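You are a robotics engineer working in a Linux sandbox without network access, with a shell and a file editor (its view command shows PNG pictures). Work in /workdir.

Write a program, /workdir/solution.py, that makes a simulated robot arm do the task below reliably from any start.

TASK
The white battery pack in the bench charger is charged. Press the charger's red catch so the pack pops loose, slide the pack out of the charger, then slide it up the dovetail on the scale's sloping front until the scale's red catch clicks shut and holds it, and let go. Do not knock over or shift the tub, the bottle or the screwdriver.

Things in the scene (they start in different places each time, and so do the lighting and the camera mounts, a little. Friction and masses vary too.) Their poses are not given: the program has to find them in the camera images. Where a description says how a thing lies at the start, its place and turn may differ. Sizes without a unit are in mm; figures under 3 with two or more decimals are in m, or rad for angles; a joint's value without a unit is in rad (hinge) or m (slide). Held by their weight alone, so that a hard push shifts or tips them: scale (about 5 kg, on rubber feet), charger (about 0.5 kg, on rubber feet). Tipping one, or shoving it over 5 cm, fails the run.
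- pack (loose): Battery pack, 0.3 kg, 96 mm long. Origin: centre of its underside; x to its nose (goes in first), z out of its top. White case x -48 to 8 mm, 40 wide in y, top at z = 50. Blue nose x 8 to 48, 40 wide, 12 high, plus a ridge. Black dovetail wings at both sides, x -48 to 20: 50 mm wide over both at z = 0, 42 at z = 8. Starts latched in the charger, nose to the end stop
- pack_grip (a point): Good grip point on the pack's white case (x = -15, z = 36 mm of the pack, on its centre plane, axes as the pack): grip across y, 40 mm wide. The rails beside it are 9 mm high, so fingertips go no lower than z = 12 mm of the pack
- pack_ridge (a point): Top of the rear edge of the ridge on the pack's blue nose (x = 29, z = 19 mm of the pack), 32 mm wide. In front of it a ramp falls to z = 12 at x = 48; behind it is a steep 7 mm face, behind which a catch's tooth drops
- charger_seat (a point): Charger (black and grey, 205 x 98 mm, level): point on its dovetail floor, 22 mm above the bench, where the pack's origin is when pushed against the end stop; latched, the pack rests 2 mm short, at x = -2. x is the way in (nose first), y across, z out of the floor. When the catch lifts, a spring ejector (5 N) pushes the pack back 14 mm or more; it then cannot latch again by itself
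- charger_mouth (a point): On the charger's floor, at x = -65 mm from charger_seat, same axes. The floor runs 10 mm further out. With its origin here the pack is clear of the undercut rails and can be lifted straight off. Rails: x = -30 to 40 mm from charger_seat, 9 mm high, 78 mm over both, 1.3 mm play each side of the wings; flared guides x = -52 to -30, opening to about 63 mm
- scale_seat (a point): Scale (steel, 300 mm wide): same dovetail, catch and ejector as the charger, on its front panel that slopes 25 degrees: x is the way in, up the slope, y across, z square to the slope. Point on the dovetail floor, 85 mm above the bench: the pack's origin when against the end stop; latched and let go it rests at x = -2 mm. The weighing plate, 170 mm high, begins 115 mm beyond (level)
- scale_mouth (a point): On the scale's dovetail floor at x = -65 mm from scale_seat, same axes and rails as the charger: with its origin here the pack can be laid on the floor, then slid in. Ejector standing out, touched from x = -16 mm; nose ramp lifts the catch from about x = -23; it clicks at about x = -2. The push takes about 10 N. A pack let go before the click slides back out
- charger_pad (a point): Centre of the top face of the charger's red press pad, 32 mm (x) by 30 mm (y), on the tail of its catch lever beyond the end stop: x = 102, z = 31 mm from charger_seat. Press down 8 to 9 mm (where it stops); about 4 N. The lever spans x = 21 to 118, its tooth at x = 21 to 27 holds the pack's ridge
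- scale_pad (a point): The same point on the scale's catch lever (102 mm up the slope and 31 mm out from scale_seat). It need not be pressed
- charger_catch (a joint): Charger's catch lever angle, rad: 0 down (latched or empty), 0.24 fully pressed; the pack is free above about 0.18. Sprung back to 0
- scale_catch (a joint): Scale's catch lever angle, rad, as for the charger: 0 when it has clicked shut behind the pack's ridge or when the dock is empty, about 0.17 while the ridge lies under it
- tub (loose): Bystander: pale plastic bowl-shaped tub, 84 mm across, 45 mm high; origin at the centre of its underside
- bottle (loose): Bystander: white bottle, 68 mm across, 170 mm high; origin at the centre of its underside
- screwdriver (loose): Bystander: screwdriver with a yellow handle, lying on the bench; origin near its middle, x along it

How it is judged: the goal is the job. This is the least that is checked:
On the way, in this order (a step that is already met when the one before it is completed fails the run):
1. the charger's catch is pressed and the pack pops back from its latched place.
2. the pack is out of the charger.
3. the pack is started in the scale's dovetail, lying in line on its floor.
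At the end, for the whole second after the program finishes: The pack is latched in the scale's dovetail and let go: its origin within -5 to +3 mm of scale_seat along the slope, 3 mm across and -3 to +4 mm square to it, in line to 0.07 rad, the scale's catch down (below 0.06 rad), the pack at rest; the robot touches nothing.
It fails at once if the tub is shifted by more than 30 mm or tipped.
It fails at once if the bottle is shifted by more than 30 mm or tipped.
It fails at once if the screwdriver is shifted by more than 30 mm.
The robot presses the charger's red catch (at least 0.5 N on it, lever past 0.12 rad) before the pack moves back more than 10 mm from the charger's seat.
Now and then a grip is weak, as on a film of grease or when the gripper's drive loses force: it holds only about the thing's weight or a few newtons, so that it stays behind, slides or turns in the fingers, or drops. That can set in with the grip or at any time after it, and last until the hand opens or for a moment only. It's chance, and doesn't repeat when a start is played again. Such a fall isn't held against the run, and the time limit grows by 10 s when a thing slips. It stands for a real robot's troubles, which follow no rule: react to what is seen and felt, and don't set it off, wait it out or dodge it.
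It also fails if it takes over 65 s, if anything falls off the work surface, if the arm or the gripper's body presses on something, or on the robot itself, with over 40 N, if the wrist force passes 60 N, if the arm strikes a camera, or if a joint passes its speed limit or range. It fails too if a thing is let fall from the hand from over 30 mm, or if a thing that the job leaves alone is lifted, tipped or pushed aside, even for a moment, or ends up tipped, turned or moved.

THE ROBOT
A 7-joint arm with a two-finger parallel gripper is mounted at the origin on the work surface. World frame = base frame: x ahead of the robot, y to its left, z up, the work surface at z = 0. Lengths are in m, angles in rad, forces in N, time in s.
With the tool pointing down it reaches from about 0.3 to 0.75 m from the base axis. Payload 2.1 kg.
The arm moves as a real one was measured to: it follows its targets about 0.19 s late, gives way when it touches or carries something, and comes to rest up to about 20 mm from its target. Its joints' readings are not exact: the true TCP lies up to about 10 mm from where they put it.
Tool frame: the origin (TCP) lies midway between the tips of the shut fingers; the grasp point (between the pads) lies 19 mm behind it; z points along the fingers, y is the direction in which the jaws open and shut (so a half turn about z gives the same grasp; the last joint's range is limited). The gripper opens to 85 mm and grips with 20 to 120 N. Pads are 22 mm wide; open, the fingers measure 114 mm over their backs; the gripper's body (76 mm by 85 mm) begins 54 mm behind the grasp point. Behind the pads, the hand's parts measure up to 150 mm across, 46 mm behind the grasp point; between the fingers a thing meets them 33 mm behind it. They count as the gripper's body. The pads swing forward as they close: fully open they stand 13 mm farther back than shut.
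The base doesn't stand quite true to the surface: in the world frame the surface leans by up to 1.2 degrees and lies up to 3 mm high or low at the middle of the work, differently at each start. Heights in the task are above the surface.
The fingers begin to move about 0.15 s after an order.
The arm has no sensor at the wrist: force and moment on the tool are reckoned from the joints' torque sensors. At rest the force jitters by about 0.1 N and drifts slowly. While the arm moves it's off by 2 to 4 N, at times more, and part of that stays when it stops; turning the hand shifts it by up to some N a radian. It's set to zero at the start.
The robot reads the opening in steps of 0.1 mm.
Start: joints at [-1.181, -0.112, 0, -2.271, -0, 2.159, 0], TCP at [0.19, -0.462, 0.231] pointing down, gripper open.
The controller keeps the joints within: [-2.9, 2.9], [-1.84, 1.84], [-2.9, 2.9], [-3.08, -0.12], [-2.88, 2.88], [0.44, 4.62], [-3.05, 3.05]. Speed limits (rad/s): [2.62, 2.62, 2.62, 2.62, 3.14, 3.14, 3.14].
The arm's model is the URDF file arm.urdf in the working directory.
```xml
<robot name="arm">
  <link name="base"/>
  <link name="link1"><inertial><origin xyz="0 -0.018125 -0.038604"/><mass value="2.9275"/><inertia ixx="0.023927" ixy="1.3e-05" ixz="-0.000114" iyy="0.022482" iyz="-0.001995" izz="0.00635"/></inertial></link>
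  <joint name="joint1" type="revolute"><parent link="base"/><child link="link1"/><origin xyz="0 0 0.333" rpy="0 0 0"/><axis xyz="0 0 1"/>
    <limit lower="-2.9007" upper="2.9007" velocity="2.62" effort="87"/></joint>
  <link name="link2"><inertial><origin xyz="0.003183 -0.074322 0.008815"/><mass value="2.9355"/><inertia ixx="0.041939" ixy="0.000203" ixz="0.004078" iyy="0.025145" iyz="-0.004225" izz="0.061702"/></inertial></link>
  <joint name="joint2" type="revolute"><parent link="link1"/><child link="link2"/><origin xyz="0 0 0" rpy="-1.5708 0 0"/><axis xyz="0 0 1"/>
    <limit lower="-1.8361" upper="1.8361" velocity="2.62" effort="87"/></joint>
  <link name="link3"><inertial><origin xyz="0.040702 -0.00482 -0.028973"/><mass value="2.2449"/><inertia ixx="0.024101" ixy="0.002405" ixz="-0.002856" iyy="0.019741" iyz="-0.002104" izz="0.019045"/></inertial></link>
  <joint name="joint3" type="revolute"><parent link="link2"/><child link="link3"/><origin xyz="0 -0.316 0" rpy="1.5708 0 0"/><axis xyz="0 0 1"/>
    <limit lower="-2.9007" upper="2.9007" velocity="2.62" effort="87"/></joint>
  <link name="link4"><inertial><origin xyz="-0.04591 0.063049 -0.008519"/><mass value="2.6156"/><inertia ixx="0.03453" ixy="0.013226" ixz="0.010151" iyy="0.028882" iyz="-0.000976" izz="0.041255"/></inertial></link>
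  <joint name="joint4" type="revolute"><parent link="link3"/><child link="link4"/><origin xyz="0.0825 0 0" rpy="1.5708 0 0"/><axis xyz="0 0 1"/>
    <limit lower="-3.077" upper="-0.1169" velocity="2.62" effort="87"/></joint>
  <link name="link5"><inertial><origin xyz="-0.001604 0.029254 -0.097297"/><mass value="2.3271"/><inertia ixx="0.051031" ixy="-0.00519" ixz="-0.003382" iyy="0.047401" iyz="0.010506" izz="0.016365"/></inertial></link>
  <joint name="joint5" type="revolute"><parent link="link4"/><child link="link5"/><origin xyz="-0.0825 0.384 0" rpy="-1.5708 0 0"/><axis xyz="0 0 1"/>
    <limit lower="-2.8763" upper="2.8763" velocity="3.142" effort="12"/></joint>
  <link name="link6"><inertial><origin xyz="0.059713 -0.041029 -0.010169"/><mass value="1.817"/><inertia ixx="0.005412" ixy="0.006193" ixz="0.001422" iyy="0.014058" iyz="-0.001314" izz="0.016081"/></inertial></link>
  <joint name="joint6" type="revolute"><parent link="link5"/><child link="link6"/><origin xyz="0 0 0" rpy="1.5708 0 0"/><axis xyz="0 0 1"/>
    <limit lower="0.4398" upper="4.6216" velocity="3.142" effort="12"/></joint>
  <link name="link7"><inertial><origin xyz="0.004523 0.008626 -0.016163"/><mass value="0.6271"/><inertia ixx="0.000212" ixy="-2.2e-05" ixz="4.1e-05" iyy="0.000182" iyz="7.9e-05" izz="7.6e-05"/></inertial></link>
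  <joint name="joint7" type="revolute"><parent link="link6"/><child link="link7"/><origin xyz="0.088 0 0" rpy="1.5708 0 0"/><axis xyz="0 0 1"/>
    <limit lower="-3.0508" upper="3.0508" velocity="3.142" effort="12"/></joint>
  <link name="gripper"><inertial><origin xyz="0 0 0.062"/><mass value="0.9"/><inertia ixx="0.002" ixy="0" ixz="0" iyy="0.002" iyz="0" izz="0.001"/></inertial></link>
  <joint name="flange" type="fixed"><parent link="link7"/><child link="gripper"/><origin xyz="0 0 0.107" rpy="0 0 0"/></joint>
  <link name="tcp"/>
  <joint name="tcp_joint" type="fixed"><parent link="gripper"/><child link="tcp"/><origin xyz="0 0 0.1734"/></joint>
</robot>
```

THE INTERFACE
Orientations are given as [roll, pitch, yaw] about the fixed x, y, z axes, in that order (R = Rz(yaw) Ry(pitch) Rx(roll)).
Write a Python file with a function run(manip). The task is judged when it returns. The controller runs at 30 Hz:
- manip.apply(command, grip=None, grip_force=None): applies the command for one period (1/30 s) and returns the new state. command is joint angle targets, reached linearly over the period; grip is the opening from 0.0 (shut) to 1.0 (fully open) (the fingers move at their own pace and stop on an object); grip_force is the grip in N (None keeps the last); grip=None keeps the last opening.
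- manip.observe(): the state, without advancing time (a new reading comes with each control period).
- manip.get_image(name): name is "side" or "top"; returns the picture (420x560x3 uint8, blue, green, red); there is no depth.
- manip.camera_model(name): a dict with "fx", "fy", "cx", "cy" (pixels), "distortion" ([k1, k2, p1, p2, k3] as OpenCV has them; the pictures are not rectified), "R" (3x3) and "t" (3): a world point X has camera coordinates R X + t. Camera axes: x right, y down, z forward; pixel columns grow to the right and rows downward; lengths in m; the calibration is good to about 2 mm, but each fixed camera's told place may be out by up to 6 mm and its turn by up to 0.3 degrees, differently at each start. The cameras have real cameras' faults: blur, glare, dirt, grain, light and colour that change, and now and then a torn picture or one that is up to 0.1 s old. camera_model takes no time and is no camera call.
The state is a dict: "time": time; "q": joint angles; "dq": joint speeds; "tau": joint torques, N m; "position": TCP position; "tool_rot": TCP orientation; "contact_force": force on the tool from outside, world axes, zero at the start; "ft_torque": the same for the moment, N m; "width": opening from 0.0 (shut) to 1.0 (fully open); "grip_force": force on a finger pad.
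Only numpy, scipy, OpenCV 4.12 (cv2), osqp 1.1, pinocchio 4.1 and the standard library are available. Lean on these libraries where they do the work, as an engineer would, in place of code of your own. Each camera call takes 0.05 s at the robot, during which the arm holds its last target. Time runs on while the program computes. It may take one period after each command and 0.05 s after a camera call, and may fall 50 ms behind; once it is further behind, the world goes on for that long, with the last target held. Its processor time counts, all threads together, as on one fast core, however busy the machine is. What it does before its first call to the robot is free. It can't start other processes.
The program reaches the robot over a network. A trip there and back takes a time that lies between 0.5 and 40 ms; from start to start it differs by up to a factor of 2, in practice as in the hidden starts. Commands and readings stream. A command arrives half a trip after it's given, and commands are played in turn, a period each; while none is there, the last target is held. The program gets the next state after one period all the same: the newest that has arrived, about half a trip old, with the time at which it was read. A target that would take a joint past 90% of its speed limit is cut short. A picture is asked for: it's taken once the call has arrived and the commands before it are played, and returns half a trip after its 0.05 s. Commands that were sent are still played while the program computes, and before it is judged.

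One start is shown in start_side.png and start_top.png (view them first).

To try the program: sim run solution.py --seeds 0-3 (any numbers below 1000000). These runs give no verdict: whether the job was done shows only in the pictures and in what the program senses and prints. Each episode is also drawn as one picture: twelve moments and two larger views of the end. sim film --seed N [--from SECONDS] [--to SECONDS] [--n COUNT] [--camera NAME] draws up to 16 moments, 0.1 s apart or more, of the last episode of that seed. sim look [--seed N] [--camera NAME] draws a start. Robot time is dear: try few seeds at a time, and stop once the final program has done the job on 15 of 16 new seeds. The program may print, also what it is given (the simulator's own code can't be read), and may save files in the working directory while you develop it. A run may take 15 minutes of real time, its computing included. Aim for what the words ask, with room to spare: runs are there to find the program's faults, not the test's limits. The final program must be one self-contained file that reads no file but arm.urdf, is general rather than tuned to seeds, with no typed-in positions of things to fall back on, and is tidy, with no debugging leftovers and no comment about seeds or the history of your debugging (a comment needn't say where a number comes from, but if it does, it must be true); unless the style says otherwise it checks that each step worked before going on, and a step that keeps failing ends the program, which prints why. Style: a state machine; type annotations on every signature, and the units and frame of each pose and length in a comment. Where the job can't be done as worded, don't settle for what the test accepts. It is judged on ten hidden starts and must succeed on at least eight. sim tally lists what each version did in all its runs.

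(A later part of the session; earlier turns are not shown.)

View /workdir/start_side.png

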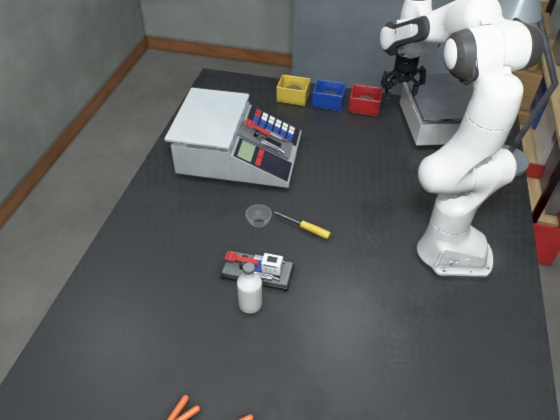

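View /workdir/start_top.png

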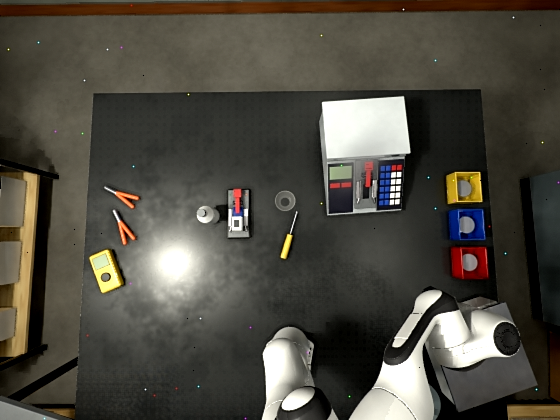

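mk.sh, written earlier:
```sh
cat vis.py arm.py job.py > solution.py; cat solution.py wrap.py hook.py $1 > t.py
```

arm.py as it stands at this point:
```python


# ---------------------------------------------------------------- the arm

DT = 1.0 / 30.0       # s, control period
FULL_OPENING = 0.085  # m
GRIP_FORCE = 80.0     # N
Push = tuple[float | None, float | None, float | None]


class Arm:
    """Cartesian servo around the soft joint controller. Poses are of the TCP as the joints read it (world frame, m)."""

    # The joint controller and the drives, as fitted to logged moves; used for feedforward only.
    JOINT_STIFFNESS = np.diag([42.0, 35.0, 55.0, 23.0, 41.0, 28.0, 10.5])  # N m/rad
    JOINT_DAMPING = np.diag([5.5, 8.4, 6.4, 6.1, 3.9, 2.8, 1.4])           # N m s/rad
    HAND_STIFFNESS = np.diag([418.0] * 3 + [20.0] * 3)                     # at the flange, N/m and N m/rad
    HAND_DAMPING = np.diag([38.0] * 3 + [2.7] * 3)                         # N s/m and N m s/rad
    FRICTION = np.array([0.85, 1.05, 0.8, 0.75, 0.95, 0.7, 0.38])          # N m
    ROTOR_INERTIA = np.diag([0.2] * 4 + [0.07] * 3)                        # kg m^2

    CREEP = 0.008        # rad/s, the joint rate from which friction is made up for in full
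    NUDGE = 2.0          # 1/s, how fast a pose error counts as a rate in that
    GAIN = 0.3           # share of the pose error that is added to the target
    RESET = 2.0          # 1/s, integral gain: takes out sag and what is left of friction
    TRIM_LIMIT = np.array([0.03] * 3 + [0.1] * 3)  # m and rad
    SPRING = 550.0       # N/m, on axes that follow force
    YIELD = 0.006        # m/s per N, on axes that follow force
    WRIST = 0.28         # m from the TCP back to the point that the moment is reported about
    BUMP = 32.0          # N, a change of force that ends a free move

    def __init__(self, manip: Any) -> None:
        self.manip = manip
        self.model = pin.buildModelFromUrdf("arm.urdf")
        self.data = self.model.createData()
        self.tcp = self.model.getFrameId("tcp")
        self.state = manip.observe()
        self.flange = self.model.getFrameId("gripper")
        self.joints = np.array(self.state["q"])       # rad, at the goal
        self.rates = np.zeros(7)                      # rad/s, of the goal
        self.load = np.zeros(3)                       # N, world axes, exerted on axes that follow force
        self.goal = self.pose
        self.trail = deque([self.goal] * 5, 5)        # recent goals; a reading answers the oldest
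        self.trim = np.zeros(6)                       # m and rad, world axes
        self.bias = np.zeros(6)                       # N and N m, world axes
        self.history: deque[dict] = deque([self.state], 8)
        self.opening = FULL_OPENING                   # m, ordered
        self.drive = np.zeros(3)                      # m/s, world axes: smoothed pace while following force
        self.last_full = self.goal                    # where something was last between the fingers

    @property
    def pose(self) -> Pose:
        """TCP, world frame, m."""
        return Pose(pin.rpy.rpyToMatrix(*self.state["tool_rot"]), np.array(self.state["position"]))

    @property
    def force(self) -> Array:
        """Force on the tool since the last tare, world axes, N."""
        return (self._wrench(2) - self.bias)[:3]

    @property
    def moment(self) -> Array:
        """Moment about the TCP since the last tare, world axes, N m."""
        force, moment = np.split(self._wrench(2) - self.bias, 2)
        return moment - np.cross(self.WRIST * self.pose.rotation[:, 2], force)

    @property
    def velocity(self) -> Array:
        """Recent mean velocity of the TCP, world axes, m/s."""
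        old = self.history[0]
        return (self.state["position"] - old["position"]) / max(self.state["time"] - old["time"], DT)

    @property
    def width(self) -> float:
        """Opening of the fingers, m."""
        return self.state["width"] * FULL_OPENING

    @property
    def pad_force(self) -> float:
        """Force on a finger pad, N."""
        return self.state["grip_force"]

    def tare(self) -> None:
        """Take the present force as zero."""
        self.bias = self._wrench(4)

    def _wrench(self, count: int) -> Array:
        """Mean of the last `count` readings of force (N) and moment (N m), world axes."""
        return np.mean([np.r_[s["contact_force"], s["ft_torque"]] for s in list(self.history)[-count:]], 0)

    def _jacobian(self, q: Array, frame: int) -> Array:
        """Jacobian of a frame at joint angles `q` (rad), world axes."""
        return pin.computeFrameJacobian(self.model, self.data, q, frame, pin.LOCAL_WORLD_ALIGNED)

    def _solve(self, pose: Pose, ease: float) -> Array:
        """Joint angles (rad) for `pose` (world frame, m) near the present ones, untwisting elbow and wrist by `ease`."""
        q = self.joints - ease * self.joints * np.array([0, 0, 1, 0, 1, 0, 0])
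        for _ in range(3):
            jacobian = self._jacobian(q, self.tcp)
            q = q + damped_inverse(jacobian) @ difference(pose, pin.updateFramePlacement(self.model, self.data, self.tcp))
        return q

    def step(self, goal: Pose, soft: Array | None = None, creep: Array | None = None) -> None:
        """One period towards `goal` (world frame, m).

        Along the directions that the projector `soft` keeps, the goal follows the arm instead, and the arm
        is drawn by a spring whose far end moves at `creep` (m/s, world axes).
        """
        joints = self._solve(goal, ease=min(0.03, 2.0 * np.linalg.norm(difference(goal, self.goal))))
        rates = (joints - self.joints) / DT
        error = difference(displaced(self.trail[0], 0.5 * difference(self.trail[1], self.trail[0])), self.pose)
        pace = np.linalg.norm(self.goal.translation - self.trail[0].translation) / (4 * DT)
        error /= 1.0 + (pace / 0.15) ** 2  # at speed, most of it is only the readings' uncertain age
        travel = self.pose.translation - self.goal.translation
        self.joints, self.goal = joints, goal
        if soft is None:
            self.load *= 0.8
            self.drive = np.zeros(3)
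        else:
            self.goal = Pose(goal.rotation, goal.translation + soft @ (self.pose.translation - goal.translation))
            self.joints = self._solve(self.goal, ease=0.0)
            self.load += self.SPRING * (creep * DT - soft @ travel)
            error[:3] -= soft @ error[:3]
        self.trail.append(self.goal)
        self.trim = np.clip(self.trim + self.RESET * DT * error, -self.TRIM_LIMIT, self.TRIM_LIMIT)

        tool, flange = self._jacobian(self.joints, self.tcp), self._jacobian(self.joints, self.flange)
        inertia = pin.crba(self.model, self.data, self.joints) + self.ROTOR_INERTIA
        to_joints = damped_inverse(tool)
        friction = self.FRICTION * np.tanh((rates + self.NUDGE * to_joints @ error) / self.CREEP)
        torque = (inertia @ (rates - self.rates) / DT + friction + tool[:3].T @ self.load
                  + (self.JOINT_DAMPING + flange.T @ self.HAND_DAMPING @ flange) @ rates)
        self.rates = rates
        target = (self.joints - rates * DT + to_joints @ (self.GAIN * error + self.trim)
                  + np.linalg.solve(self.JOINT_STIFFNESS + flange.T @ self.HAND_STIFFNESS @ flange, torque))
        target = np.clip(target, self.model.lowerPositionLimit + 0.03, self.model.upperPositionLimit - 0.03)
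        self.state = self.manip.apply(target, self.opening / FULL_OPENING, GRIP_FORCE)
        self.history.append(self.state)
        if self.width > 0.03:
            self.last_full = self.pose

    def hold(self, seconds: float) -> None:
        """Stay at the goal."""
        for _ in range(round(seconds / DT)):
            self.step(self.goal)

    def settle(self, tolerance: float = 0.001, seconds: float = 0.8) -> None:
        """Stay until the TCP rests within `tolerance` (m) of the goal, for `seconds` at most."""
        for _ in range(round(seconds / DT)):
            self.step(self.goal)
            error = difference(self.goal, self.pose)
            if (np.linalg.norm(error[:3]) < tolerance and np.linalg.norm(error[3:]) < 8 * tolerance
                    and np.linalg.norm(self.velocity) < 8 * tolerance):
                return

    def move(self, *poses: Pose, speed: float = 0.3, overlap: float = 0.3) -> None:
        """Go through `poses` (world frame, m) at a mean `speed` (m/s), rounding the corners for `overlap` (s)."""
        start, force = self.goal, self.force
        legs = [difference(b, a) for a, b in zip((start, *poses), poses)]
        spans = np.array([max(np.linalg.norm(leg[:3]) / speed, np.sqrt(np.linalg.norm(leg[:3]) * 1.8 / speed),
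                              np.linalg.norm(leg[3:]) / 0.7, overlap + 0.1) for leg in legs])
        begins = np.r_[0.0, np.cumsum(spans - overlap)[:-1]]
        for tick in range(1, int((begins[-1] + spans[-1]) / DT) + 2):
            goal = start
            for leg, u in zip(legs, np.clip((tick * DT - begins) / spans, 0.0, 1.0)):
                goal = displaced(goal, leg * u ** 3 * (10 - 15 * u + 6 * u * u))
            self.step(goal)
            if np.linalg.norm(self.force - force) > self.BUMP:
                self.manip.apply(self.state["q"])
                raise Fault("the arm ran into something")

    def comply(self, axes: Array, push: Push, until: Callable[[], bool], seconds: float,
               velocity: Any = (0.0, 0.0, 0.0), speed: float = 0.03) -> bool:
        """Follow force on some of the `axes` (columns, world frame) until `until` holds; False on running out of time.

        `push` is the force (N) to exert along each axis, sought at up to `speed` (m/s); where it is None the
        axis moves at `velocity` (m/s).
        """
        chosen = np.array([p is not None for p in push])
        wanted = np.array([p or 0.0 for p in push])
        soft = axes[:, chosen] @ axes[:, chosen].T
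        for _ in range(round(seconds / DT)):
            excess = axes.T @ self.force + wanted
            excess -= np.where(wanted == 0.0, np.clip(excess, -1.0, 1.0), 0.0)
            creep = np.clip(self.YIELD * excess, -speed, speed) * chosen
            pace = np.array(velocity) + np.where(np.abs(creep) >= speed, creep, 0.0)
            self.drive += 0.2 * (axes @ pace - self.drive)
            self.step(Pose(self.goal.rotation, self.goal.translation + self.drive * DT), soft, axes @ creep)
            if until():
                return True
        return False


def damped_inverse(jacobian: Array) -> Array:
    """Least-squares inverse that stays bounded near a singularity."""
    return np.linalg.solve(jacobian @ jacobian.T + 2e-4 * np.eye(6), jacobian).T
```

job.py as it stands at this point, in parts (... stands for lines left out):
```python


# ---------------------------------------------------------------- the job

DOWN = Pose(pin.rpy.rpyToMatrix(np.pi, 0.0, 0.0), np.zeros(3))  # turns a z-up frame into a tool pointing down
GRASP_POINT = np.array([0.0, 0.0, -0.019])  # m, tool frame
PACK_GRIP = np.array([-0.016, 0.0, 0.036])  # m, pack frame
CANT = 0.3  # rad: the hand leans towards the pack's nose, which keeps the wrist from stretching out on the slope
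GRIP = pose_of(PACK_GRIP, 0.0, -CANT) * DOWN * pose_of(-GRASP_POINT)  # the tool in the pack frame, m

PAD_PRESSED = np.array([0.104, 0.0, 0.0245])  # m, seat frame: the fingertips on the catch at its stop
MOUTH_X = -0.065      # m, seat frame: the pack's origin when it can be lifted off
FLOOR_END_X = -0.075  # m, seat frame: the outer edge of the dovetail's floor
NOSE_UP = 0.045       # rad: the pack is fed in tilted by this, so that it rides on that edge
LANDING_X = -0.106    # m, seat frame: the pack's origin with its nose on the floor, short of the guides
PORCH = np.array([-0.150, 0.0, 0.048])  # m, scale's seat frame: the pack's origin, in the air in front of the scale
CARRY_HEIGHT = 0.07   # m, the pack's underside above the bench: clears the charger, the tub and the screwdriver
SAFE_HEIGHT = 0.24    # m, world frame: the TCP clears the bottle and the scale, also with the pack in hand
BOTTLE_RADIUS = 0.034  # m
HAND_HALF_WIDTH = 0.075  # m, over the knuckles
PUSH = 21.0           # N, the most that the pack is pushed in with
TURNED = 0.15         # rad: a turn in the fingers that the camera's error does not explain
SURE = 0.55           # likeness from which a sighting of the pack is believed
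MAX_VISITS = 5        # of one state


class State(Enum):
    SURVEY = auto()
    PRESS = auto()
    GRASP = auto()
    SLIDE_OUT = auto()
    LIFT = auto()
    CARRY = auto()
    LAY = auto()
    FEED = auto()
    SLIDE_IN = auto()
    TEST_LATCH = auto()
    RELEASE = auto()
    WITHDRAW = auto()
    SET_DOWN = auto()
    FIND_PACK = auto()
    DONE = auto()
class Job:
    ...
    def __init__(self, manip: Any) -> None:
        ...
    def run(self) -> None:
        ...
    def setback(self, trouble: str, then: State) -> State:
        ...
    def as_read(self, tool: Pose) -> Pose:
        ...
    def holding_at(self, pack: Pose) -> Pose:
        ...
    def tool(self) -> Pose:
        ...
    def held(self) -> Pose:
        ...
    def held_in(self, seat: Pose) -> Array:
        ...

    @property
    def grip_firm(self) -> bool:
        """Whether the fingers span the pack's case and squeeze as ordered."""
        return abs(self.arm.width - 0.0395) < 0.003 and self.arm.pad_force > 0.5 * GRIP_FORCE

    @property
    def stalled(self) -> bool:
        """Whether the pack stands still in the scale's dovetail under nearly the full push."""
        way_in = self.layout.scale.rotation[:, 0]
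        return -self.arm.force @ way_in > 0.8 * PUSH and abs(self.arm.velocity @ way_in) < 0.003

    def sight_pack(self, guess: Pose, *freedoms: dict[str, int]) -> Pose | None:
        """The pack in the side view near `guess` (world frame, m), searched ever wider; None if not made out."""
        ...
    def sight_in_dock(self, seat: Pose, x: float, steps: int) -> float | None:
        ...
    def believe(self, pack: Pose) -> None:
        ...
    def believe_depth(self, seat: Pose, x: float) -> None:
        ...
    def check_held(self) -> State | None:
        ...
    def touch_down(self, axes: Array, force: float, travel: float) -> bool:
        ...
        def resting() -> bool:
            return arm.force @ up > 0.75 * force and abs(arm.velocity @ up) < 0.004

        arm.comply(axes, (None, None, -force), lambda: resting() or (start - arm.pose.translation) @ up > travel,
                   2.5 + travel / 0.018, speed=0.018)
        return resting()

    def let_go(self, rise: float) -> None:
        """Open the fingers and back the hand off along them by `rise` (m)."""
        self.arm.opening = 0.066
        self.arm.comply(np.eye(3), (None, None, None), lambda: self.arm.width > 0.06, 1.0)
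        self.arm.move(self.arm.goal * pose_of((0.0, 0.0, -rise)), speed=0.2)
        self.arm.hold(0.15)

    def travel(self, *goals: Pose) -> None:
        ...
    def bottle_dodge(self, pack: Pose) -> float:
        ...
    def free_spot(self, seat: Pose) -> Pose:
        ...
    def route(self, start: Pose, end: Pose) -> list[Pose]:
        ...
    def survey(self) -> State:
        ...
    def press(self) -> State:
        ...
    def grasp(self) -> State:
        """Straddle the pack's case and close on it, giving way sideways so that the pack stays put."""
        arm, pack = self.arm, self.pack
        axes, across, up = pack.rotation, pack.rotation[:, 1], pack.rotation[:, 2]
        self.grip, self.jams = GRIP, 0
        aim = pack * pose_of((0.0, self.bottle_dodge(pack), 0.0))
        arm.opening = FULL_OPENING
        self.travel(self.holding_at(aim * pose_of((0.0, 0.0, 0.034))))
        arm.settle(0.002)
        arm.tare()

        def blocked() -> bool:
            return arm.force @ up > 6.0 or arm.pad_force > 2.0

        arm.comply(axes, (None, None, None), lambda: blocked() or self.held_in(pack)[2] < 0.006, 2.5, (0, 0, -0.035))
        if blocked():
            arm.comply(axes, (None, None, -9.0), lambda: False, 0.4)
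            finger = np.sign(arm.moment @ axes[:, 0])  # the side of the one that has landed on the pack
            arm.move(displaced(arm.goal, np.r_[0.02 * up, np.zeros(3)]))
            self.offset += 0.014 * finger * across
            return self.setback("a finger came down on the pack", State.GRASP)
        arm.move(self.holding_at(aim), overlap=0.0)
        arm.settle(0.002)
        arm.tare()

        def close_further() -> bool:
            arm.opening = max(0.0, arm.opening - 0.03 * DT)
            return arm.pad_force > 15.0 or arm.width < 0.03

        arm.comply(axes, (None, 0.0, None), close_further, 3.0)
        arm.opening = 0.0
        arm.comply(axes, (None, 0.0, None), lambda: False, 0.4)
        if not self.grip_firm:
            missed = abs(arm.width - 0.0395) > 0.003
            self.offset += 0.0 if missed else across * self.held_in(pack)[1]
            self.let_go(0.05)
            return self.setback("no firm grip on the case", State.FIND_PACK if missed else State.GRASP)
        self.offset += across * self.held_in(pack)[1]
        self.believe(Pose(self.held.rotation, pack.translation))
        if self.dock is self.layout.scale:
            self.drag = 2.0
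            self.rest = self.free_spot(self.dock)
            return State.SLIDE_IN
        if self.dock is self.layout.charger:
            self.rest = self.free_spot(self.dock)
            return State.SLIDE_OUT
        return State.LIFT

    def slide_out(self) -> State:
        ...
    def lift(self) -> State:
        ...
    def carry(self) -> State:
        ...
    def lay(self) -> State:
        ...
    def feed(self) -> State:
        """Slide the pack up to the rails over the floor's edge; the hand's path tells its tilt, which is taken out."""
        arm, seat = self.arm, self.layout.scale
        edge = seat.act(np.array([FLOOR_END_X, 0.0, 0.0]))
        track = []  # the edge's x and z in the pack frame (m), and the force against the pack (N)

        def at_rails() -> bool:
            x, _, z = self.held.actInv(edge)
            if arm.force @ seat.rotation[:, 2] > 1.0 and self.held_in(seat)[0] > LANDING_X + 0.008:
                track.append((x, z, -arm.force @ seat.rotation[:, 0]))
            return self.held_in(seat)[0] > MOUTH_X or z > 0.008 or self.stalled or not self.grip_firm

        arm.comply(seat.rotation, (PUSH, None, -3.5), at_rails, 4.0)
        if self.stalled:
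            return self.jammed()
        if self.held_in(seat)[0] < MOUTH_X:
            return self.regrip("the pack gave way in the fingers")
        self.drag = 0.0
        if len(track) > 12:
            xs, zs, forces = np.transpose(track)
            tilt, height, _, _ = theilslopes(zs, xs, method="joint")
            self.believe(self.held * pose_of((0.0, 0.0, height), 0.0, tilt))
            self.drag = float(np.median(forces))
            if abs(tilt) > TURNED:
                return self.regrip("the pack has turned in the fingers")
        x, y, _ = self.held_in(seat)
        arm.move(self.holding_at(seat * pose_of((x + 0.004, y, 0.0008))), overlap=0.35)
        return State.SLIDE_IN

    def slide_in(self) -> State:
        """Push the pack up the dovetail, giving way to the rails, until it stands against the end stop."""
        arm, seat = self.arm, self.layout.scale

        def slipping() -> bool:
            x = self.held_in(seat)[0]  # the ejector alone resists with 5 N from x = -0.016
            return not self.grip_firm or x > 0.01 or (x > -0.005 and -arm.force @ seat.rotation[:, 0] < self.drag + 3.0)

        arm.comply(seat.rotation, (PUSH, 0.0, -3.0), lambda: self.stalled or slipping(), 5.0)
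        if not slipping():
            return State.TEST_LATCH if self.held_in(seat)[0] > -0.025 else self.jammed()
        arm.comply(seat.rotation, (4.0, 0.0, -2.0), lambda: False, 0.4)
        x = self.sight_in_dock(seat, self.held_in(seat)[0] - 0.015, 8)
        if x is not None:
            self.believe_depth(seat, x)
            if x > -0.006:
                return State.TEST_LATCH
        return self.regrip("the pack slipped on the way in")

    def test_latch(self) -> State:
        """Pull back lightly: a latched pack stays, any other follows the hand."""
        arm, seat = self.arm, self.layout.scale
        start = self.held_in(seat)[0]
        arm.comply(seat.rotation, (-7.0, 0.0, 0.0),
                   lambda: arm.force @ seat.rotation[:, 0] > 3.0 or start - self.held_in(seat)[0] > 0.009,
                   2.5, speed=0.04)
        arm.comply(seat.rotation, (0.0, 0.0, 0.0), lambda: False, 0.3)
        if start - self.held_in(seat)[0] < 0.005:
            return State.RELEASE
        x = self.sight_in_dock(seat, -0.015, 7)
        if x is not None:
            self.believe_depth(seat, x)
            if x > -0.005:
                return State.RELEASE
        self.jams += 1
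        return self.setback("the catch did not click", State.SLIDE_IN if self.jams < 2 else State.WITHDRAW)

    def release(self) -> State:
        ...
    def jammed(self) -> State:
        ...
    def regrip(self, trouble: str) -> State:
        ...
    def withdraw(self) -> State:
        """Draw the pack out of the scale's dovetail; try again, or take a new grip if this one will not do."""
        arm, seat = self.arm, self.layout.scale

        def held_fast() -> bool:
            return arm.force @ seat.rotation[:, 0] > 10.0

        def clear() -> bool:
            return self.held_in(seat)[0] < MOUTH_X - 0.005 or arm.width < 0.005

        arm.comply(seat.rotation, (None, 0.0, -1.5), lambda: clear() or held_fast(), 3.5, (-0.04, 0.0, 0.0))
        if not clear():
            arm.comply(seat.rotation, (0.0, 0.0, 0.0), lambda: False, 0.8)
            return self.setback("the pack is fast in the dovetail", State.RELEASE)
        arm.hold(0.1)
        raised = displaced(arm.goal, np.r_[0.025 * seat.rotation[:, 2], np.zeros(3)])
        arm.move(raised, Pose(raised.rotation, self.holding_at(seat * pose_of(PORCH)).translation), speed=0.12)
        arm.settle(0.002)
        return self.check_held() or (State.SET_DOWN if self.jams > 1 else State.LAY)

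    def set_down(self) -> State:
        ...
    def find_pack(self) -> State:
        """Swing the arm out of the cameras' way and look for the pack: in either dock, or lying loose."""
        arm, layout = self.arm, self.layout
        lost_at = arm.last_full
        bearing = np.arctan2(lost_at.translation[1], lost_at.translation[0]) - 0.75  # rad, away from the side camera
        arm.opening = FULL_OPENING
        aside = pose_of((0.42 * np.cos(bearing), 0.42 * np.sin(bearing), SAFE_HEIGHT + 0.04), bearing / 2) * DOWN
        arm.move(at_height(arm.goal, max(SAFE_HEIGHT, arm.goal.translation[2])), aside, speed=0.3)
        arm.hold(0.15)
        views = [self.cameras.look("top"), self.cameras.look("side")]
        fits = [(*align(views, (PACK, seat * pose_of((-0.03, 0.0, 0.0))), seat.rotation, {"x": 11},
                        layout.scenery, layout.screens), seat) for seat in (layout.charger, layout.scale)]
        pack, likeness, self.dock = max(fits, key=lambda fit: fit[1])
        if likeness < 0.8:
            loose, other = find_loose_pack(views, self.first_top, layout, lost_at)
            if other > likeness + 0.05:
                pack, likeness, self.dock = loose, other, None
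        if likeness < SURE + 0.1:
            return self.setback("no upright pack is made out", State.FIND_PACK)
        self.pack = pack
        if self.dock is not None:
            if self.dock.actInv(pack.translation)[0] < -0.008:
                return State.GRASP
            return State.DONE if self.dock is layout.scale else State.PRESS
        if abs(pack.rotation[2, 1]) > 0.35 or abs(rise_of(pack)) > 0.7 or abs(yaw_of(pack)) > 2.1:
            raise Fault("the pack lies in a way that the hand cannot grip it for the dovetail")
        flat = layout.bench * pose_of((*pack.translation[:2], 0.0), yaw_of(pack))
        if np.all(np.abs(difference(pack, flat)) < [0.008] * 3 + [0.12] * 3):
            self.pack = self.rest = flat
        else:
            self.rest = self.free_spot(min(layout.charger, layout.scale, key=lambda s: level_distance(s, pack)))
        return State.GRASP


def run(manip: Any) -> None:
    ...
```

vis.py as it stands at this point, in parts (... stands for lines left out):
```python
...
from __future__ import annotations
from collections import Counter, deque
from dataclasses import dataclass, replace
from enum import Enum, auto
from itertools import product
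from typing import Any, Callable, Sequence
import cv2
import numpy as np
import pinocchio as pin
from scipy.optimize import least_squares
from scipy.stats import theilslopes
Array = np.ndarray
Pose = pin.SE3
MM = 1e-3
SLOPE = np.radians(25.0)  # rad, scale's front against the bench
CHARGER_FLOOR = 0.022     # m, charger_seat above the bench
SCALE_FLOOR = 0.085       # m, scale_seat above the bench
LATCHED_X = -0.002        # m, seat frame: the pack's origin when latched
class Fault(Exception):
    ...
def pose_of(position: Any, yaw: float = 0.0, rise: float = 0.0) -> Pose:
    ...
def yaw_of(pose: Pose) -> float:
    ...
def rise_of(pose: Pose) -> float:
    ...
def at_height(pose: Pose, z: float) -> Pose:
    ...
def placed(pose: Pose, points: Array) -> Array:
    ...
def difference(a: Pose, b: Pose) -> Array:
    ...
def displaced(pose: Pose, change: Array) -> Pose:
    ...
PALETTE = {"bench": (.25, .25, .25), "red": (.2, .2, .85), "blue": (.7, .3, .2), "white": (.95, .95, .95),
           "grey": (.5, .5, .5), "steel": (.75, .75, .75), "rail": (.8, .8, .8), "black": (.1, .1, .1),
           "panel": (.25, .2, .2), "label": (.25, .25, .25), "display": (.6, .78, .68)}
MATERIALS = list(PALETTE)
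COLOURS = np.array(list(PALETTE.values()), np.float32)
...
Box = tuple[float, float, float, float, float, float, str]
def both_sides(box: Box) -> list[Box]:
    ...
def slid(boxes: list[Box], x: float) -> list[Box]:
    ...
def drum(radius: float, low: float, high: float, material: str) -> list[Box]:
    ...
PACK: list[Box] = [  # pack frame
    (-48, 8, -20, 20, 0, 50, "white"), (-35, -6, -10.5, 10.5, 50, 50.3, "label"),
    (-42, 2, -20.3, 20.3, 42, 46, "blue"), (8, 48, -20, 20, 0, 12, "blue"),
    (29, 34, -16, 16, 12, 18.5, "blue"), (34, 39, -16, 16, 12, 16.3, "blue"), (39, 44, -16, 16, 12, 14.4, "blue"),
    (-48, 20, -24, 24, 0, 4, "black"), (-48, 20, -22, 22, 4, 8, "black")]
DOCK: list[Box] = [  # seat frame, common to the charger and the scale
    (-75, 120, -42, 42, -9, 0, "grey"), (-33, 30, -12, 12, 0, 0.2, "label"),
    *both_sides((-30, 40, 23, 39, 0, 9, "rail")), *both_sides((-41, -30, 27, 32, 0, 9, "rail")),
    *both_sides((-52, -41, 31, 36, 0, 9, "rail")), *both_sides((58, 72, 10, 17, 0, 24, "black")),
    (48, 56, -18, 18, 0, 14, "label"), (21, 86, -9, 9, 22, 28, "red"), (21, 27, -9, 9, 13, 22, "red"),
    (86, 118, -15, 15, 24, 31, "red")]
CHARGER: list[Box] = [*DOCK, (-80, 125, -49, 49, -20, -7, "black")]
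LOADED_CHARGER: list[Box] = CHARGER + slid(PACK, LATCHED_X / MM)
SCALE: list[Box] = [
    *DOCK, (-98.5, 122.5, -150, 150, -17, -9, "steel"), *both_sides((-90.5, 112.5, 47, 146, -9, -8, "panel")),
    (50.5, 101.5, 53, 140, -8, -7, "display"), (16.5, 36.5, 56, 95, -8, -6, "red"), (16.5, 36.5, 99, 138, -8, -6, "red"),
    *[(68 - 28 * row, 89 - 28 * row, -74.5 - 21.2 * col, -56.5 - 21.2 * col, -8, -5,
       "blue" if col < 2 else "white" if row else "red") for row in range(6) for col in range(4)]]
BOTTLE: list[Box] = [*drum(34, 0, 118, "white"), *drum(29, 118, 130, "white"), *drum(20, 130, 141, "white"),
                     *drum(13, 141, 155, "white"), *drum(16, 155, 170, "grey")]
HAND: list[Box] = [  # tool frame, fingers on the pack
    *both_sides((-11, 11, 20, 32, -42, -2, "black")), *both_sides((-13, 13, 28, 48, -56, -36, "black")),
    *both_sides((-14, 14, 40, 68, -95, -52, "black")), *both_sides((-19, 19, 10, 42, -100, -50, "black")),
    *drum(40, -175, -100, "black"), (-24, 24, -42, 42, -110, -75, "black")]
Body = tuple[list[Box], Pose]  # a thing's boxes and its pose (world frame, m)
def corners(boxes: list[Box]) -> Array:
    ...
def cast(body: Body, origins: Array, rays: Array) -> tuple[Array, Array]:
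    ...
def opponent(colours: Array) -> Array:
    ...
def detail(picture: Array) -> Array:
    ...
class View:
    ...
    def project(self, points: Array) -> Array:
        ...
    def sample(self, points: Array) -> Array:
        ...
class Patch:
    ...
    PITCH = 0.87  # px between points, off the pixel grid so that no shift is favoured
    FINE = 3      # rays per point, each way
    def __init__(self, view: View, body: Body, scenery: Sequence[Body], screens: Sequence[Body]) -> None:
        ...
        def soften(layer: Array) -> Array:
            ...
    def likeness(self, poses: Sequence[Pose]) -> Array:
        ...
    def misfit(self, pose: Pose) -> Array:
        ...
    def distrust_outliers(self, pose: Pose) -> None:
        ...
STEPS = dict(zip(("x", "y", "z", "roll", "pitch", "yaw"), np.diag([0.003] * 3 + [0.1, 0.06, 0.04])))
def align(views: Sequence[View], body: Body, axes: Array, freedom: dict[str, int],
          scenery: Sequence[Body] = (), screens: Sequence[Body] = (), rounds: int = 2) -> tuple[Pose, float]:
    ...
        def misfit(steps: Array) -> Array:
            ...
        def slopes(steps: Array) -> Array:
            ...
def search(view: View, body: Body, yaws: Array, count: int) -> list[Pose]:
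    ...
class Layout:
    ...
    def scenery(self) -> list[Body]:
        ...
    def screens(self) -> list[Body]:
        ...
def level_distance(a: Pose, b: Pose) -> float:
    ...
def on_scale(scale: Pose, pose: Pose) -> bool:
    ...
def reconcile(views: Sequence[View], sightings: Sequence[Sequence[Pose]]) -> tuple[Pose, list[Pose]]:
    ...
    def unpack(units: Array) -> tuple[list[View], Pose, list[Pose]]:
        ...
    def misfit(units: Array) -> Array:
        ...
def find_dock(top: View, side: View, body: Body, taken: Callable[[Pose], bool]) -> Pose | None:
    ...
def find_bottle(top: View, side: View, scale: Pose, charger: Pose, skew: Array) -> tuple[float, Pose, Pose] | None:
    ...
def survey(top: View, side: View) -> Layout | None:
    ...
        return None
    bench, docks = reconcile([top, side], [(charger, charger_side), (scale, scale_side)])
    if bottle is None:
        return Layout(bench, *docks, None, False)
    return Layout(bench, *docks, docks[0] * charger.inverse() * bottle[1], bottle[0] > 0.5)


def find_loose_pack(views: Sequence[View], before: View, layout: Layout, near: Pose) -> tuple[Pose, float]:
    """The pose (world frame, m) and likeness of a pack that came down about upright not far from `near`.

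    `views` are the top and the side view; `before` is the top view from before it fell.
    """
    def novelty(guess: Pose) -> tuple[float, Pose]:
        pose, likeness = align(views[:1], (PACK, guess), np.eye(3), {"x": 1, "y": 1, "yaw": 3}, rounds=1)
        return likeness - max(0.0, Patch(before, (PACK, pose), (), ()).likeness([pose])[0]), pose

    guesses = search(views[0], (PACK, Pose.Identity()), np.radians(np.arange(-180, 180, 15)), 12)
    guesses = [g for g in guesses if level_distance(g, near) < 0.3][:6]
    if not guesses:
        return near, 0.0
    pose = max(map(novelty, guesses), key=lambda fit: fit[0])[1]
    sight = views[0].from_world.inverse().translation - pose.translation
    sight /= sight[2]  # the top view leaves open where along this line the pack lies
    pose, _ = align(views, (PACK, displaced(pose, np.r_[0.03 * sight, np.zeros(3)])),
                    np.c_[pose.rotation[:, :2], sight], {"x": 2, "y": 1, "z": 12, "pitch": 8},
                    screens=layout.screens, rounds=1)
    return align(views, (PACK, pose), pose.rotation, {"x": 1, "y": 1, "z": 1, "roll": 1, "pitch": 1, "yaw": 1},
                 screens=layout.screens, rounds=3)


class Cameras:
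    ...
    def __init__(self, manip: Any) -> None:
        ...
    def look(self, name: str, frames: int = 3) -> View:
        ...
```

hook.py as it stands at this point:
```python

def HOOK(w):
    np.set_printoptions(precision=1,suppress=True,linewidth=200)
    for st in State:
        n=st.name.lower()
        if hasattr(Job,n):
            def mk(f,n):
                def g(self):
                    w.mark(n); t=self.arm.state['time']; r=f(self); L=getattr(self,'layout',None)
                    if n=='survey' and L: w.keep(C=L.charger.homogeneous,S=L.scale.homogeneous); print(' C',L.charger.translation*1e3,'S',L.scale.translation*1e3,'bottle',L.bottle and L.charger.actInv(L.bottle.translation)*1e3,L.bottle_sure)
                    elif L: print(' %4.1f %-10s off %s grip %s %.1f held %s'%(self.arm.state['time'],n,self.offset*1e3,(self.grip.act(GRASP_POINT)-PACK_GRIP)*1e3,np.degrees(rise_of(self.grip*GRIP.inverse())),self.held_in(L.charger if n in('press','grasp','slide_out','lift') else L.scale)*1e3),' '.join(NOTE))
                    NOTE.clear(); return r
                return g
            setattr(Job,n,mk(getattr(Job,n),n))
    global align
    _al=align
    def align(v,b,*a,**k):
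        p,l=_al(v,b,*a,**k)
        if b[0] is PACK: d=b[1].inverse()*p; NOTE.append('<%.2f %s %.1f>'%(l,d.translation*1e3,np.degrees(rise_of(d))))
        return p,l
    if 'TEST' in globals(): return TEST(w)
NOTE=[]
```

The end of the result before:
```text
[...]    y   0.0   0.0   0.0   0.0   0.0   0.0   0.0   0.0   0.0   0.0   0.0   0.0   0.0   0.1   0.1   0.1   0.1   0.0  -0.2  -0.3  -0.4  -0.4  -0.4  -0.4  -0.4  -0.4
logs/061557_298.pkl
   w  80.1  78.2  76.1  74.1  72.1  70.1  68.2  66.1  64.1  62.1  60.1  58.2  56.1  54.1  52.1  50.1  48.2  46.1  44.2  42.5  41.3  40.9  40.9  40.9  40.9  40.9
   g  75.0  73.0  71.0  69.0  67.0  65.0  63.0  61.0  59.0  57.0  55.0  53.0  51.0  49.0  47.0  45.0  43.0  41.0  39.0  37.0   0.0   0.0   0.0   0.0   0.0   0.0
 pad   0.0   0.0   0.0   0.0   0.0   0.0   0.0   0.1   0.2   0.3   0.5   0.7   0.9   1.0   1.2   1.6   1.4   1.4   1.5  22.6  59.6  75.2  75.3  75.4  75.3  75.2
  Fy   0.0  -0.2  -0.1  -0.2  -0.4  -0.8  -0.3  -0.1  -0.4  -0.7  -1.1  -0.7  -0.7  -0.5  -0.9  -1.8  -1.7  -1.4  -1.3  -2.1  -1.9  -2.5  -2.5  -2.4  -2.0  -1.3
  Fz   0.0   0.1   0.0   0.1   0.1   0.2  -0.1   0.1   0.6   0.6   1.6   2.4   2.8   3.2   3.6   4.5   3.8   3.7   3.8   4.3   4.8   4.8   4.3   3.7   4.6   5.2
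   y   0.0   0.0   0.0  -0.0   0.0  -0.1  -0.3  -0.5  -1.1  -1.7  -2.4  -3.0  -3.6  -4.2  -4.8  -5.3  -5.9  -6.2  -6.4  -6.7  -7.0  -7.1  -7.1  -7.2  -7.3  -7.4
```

```bash
cd /workdir; python3 - <<'E'
s=open('arm.py').read()
s=s.replace("speed: float = 0.03) -> bool:","speed: float = 0.03, swivel: bool = False) -> bool:")
s=s.replace("""        axis moves at `velocity` (m/s).
""","""        axis moves at `velocity` (m/s). With `swivel` the hand also turns with the moment about the third axis.
""")
s=s.replace("""            self.step(Pose(self.goal.rotation, self.goal.translation + self.drive * DT), soft, axes @ creep)
""","""            twist = self.moment @ axes[:, 2] if swivel else 0.0
            turn = np.clip(self.SWIVEL * (twist - np.clip(twist, -0.12, 0.12)), -0.08, 0.08)  # rad/s
            self.step(displaced(self.goal, np.r_[self.drive, turn * axes[:, 2]] * DT), soft, axes @ creep)
""")
s=s.replace("    WRIST =","    SWIVEL = 0.12        # rad/s per N m, when following moment\n    WRIST =")
s=s.replace("""        self.last_full = self.goal                    # where something was last between the fingers
""","""        self.last_grip: Pose | None = None            # where the fingers last held something
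""").replace("""        if self.width > 0.03:
            self.last_full = self.pose""","""        if self.opening == 0.0 and self.width > 0.03:
            self.last_grip = self.pose""")
open('arm.py','w').write(s)

s=open('job.py').read()
a=s.index("        arm.move(self.holding_at(aim), overlap=0.0)"); b=s.index("        self.believe(Pose(self.held.rotation, pack.translation))")
s=s[:a]+'''        arm.move(self.holding_at(aim), overlap=0.0)
        arm.settle(0.002)
        self.centre_on_pack(across)
        self.offset += across * self.held_in(pack)[1]
        for _ in range(3):
            self.squeeze(axes)
            if arm.width < SQUARE_WIDTH:
                break
        if not self.grip_firm:
            missed = abs(arm.width - CASE_WIDTH) > 0.003
            self.let_go(0.05)
            return self.setback("no firm grip on the case", State.FIND_PACK if missed else State.GRASP)
'''+s[b:]
s=s.replace('''    def let_go(''','''    def centre_on_pack(self, across: Array) -> None:
        """Close until a pad meets the case, then shift the hand along `across` (world axes) to have it midway."""
        arm = self.arm
        arm.tare()
        met_at = None  # m, the opening at the first touch
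        while arm.opening > 0.03 and arm.width > CASE_WIDTH + 0.002:
            arm.opening -= CLOSING_SPEED * DT
            arm.step(arm.goal)
            if met_at is None and arm.pad_force < 0.05:
                arm.tare()
                continue
            met_at = met_at or arm.width
            if abs(arm.force @ across) > 0.9:
                break
        if met_at is not None and met_at > CASE_WIDTH + 0.004:
            shift = np.sign(arm.force @ across) * (met_at - CASE_WIDTH) / 2
            arm.opening = arm.width
            arm.move(displaced(arm.goal, np.r_[shift * across, np.zeros(3)]))
            arm.settle(0.0015, 0.4)

    def squeeze(self, axes: Array) -> None:
        """Close gently on the case, giving way along y of `axes` (world frame); a grip already made is eased first."""
        arm = self.arm
        if arm.opening == 0.0:
            arm.opening = CASE_WIDTH + 0.006
            arm.comply(axes, (None, None, None), lambda: arm.width > CASE_WIDTH + 0.004, 0.6)
        else:
            arm.tare()

        def close_further() -> bool:
            arm.opening = max(0.0, arm.opening - CLOSING_SPEED * DT)
            return arm.pad_force > 15.0 or arm.width < 0.03

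        arm.comply(axes, (None, 0.0, None), close_further, 3.0)
        arm.opening = 0.0
        arm.comply(axes, (None, 0.0, None), lambda: False, 0.3)

    def let_go(''')
s=s.replace("abs(self.arm.width - 0.0395)","abs(self.arm.width - CASE_WIDTH)")
s=s.replace("CANT = 0.3 ","CASE_WIDTH = 0.040      # m\nSQUARE_WIDTH = 0.0393   # m: squeezed pads read less than this only when they lie flat on the case\nCLOSING_SPEED = 0.03    # m/s\nCANT = 0.3 ")
s=s.replace("PUSH = 21.0           # N, the most that the pack is pushed in with","PUSH = 14.5           # N: enough for the catch and the ejector, too little to shove the scale")
s=s.replace("> 0.8 * PUSH and","> self.push - 2.5 and").replace('''    @property
    def stalled(''','''    @property
    def push(self) -> float:
        """The force (N) to push the pack in with: a little more after a jam."""
        return PUSH + 2.0 * min(self.jams, 1)

    @property
    def stalled(''').replace("(PUSH, None","(self.push, None")
s=s.replace('''        arm.comply(seat.rotation, (PUSH, 0.0, -3.0), lambda: self.stalled or slipping(), 5.0)
''','''        def sinking() -> bool:
            return self.held_in(seat)[2] < -0.004  # the scale is being shoved along the bench

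        arm.comply(seat.rotation, (self.push, 0.0, -3.0), lambda: self.stalled or slipping() or sinking(), 5.0,
                   swivel=True)
''').replace("2.5, speed=0.04)","2.5, speed=0.04, swivel=True)").replace("3.5, (-0.04, 0.0, 0.0))","3.5, (-0.04, 0.0, 0.0),\n                   swivel=True)")
s=s.replace("lost_at = arm.last_full","lost_at = arm.last_grip or layout.charger")
s=s.replace('''        fits = [(*align(views, (PACK, seat''','''        layout.charger, layout.scale = (relocate(views, dock, layout.screens) for dock in layout.scenery)
        fits = [(*align(views, (PACK, seat''')
open('job.py','w').write(s)
s=open('vis.py').read()
s=s.replace("def find_loose_pack",'''def relocate(views: Sequence[View], dock: Body, screens: Sequence[Body]) -> Pose:
    """The dock's seat (world frame, m): where it was, unless the views plainly show that it has been shoved."""
    boxes, seat = dock
    pose, likeness = align(views, dock, np.eye(3), {"x": 8, "y": 3, "yaw": 0},
                           screens=[*screens, (slid(PACK, -20), seat)], rounds=1)
    if likeness < 0.7 or level_distance(pose, seat) < 0.003:
        return seat
    return align(views, (boxes, pose), np.eye(3), {"x": 0, "y": 0, "yaw": 1}, screens=screens, rounds=1)[0]


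def find_loose_pack''')
open('vis.py','w').write(s)
s=open('hook.py').read().replace("' '.join(NOTE))","'w %.1f/%.0f'%(self.arm.width*1e3,self.arm.pad_force),' '.join(NOTE))"); open('hook.py','w').write(s)
E
sh mk.sh; sim run t.py --seeds 1,8,9,16 | grep -v drawn
```

```text
seed 1: ran (31.48 s, 0.72 s of it while the program computed)
  peaks (forces smoothed over 0.04 s; joint_speed as a share of its limit): {'wrist_N': 14.41, 'joint_speed': 0.57}
  printed:
    logs/063215_298.pkl
     C [ 522.9 -319.    23. ] S [601.9 163.5  84.6] bottle [ 31.7 123.2 -22. ] True
      8.2 press      off [0.  0.  4.2] grip [0. 0. 0.] 0.0 held [-45.5  -0.3  75.4] w 7.9/0 <0.95 [-17.9   0.    0. ] 0.0>
     13.4 grasp      off [ -0.7 -13.7   4.2] grip [ 0.2 -0.4  0.6] 0.0 held [-47.9   0.   -0. ] w 38.9/80 
     14.4 slide_out  off [ -0.7 -13.7   4.2] grip [-0.  -0.4  0.6] 0.0 held [-67.2  -1.3   0.1] w 38.9/80 <0.94 [-17.8  -0.    0. ] 0.0>
     15.7 lift       off [ -0.7 -13.7   4.2] grip [-0.  -0.4  0.6] 0.0 held [-71.   -3.3  46.3] w 38.9/80 <0.96 [0.5 0.  0.3] -0.1>
     18.9 carry      off [ -0.7 -13.7   4.2] grip [-0.  -0.4 -3.4] 0.0 held [-150.    -0.2   51.6] w 38.9/80 <0.91 [-2.4  0.  10. ] 2.6>
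     22.5 lay        off [-1.9 -7.   4.2] grip [ 3.5 -0.4 -4.6] 0.0 held [-108.6   -4.3   -0.6] w 38.9/80 <0.92 [-2.7 -5.1  0. ] 3.4>
     24.6 feed       off [-1.9 -7.   4.2] grip [ 3.1 -0.4 -4.9] 0.6 held [-61.4  -0.9   0.4] w 38.9/80 
     27.5 slide_in   off [-1.9 -7.   4.2] grip [ 3.1 -0.4 -4.9] 0.6 held [ 0.  -3.4  0.6] w 38.9/81 
     28.6 test_latch off [-1.9 -7.   4.2] grip [ 3.1 -0.4 -4.9] 0.6 held [-1.  -3.5  0.2] w 38.9/81 
     30.0 release    off [-1.9 -7.   4.2] grip [ 3.1 -0.4 -4.9] 0.6 held [25.1 -2.  85.2] w 66.0/0 <0.90 [13.  0. -0.] -0.0>
    The pack is latched in the scale.
seed 8: ran (32.84 s, 0.7 s of it while the program computed)
  peaks (forces smoothed over 0.04 s; joint_speed as a share of its limit): {'wrist_N': 13.71, 'joint_speed': 0.48}
  printed:
    logs/063215_526.pkl
     C [486.7 150.3  22. ] S [ 548.5 -305.    85.5] bottle [-13.9 123.  -22. ] True
      8.9 press      off [0.  0.  4.1] grip [0. 0. 0.] 0.0 held [-46.7  -7.8  76.1] w 7.9/0 <0.90 [-17.9   0.    0. ] -0.0>
     14.1 grasp      off [0.  0.6 4.1] grip [0.5 0.3 0.7] 0.0 held [-47.9   0.   -0. ] w 38.9/80 
     15.0 slide_out  off [0.  0.6 4.1] grip [-0.2  0.3  0.7] -0.0 held [-66.1   1.5  -0. ] w 38.9/80 <0.86 [-17.3  -0.    0. ] -0.0>
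     16.4 lift       off [0.  0.6 4.1] grip [-0.2  0.3  0.7] -0.0 held [-68.9   0.9  46.8] w 38.8/80 <0.88 [-0.4  0.   2.6] -1.1>
     19.8 carry      off [0.  0.6 4.1] grip [-0.2  0.3  0.7] -0.0 held [-149.5   -0.3   46.6] w 38.8/80 <0.90 [0.2 0.  0.5] 0.9>
     24.1 lay        off [ 0.1 -0.1  4.1] grip [-2.9  0.3  0.5] -0.0 held [-102.8    0.1   -1.3] w 38.8/81 <0.85 [ 2.7  0.7 -0. ] -0.3>
     26.0 feed       off [ 0.1 -0.1  4.1] grip [-2.5  0.3  1. ] -0.6 held [-61.9   0.4   0.6] w 38.8/80 
     28.8 slide_in   off [ 0.1 -0.1  4.1] grip [-2.5  0.3  1. ] -0.6 held [-1.6  0.   0.9] w 38.8/80 
     29.9 test_latch off [ 0.1 -0.1  4.1] grip [-2.5  0.3  1. ] -0.6 held [-2.8 -0.2  0.4] w 38.8/80 
     31.3 release    off [ 0.1 -0.1  4.1] grip [-2.5  0.3  1. ] -0.6 held [25.9 -1.6 85.6] w 66.0/0 <0.76 [12.9 -0.  -0. ] 0.0>
    The pack is latched in the scale.
seed 9: ran (32.89 s, 1.27 s of it while the program computed)
  peaks (forces smoothed over 0.04 s; joint_speed as a share of its limit): {'wrist_N': 14.38, 'joint_speed': 0.47}
  printed:
    logs/063215_508.pkl
     C [ 459.9 -287.2   22.5] S [541.  260.1  83.6] bottle [ 34.9 138.1 -22. ] True
      8.8 press      off [0.  0.  3.9] grip [0. 0. 0.] 0.0 held [-38.6  -0.4  75.5] w 7.9/0 <0.93 [-10.3   0.    0. ] -0.0>
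     13.8 grasp      off [  2.6 -10.5   3.9] grip [ 0.  -0.6  0.3] 0.0 held [-40.3  -0.   -0. ] w 39.0/80 
     14.9 slide_out  off [  2.6 -10.5   3.9] grip [ 0.  -0.6  0.3] 0.0 held [-67.   -1.5   0.1] w 39.0/80 <0.93 [-18.  -0.  -0.] -0.0>
     16.3 lift       off [  2.6 -10.5   3.9] grip [ 0.  -0.6  0.3] 0.0 held [-70.7  -1.6  46.2] w 39.0/80 <0.95 [0.7 0.  1.7] -0.1>
     20.3 carry      off [  2.6 -10.5   3.9] grip [ 0.  -0.6 -5. ] 0.0 held [-150.9   -0.6   53.1] w 39.0/81 <0.95 [-3.8  0.  11.3] -0.2>
     23.7 lay        off [ 1.8 -4.9  3.9] grip [ 7.  -0.6 -2.6] 0.0 held [-112.3   -3.8   -1.6] w 39.0/81 <0.95 [-7.4 -6.4 -0. ] -0.9>
     25.9 feed       off [ 1.8 -4.9  3.9] grip [ 6.7 -0.6 -3.1] 0.7 held [-61.6   0.1   0.1] w 39.0/81 
     28.8 slide_in   off [ 1.8 -4.9  3.9] grip [ 6.7 -0.6 -3.1] 0.7 held [-0.1 -1.9  0.5] w 39.0/81 
     30.0 test_latch off [ 1.8 -4.9  3.9] grip [ 6.7 -0.6 -3.1] 0.7 held [-1.2 -1.9  0.2] w 39.0/81 
     31.4 release    off [ 1.8 -4.9  3.9] grip [ 6.7 -0.6 -3.1] 0.7 held [25.8 -1.1 85. ] w 66.0/0 <0.91 [11.6 -0.   0. ] 0.0>
    The pack is latched in the scale.
seed 16: ran (31.69 s, 0.74 s of it while the program computed)
  peaks (forces smoothed over 0.04 s; joint_speed as a share of its limit): {'wrist_N': 12.38, 'joint_speed': 0.4}
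  printed:
    logs/063216_586.pkl
     C [ 433.3 -214.6   22.9] S [526.  257.4  84.2] bottle [ 26.5 131.5 -22. ] True
      7.9 press      off [0.  0.  8.2] grip [0. 0. 0.] 0.0 held [-40.2  -0.4  75.8] w 7.9/0 <0.83 [-12.4   0.    0. ] 0.0>
     12.7 grasp      off [-0.5  2.   8.2] grip [-0.5 -0.2 -0.2] 0.0 held [-42.4  -0.   -0. ] w 38.9/80 
     13.8 slide_out  off [-0.5  2.   8.2] grip [-0.1 -0.2 -0.2] 0.0 held [-66.9   0.1  -0.1] w 38.9/80 <0.85 [-18.4  -0.   -0. ] 0.0>
     15.1 lift       off [-0.5  2.   8.2] grip [-0.1 -0.2 -0.2] 0.0 held [-69.9  -0.1  46.2] w 38.9/81 <0.82 [0.7 0.  2.5] 0.5>
     19.0 carry      off [-0.5  2.   8.2] grip [-0.1 -0.2 -4. ] 0.0 held [-151.2   -1.    51.2] w 38.9/81 <0.81 [ 0.4 -0.   9.8] -1.2>
     22.8 lay        off [-0.3  5.6  8.2] grip [ 1.7 -0.2 -4.1] 0.0 held [-107.4   -2.8   -1.6] w 38.9/81 <0.82 [-2.1 -4.1 -0. ] -1.4>
     24.8 feed       off [-0.3  5.6  8.2] grip [ 1.5 -0.2 -4.5] 0.3 held [-61.9  -0.3   0.4] w 38.9/81 
     27.6 slide_in   off [-0.3  5.6  8.2] grip [ 1.5 -0.2 -4.5] 0.3 held [-0.4  0.3  1.3] w 38.9/81 
     28.8 test_latch off [-0.3  5.6  8.2] grip [ 1.5 -0.2 -4.5] 0.3 held [-1.6  0.5  0.8] w 38.9/81 
     30.2 release    off [-0.3  5.6  8.2] grip [ 1.5 -0.2 -4.5] 0.3 held [26.2  1.9 85.6] w 66.0/0 <0.69 [12.9  0.   0. ] 0.0>
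    The pack is latched in the scale.
4 run
```

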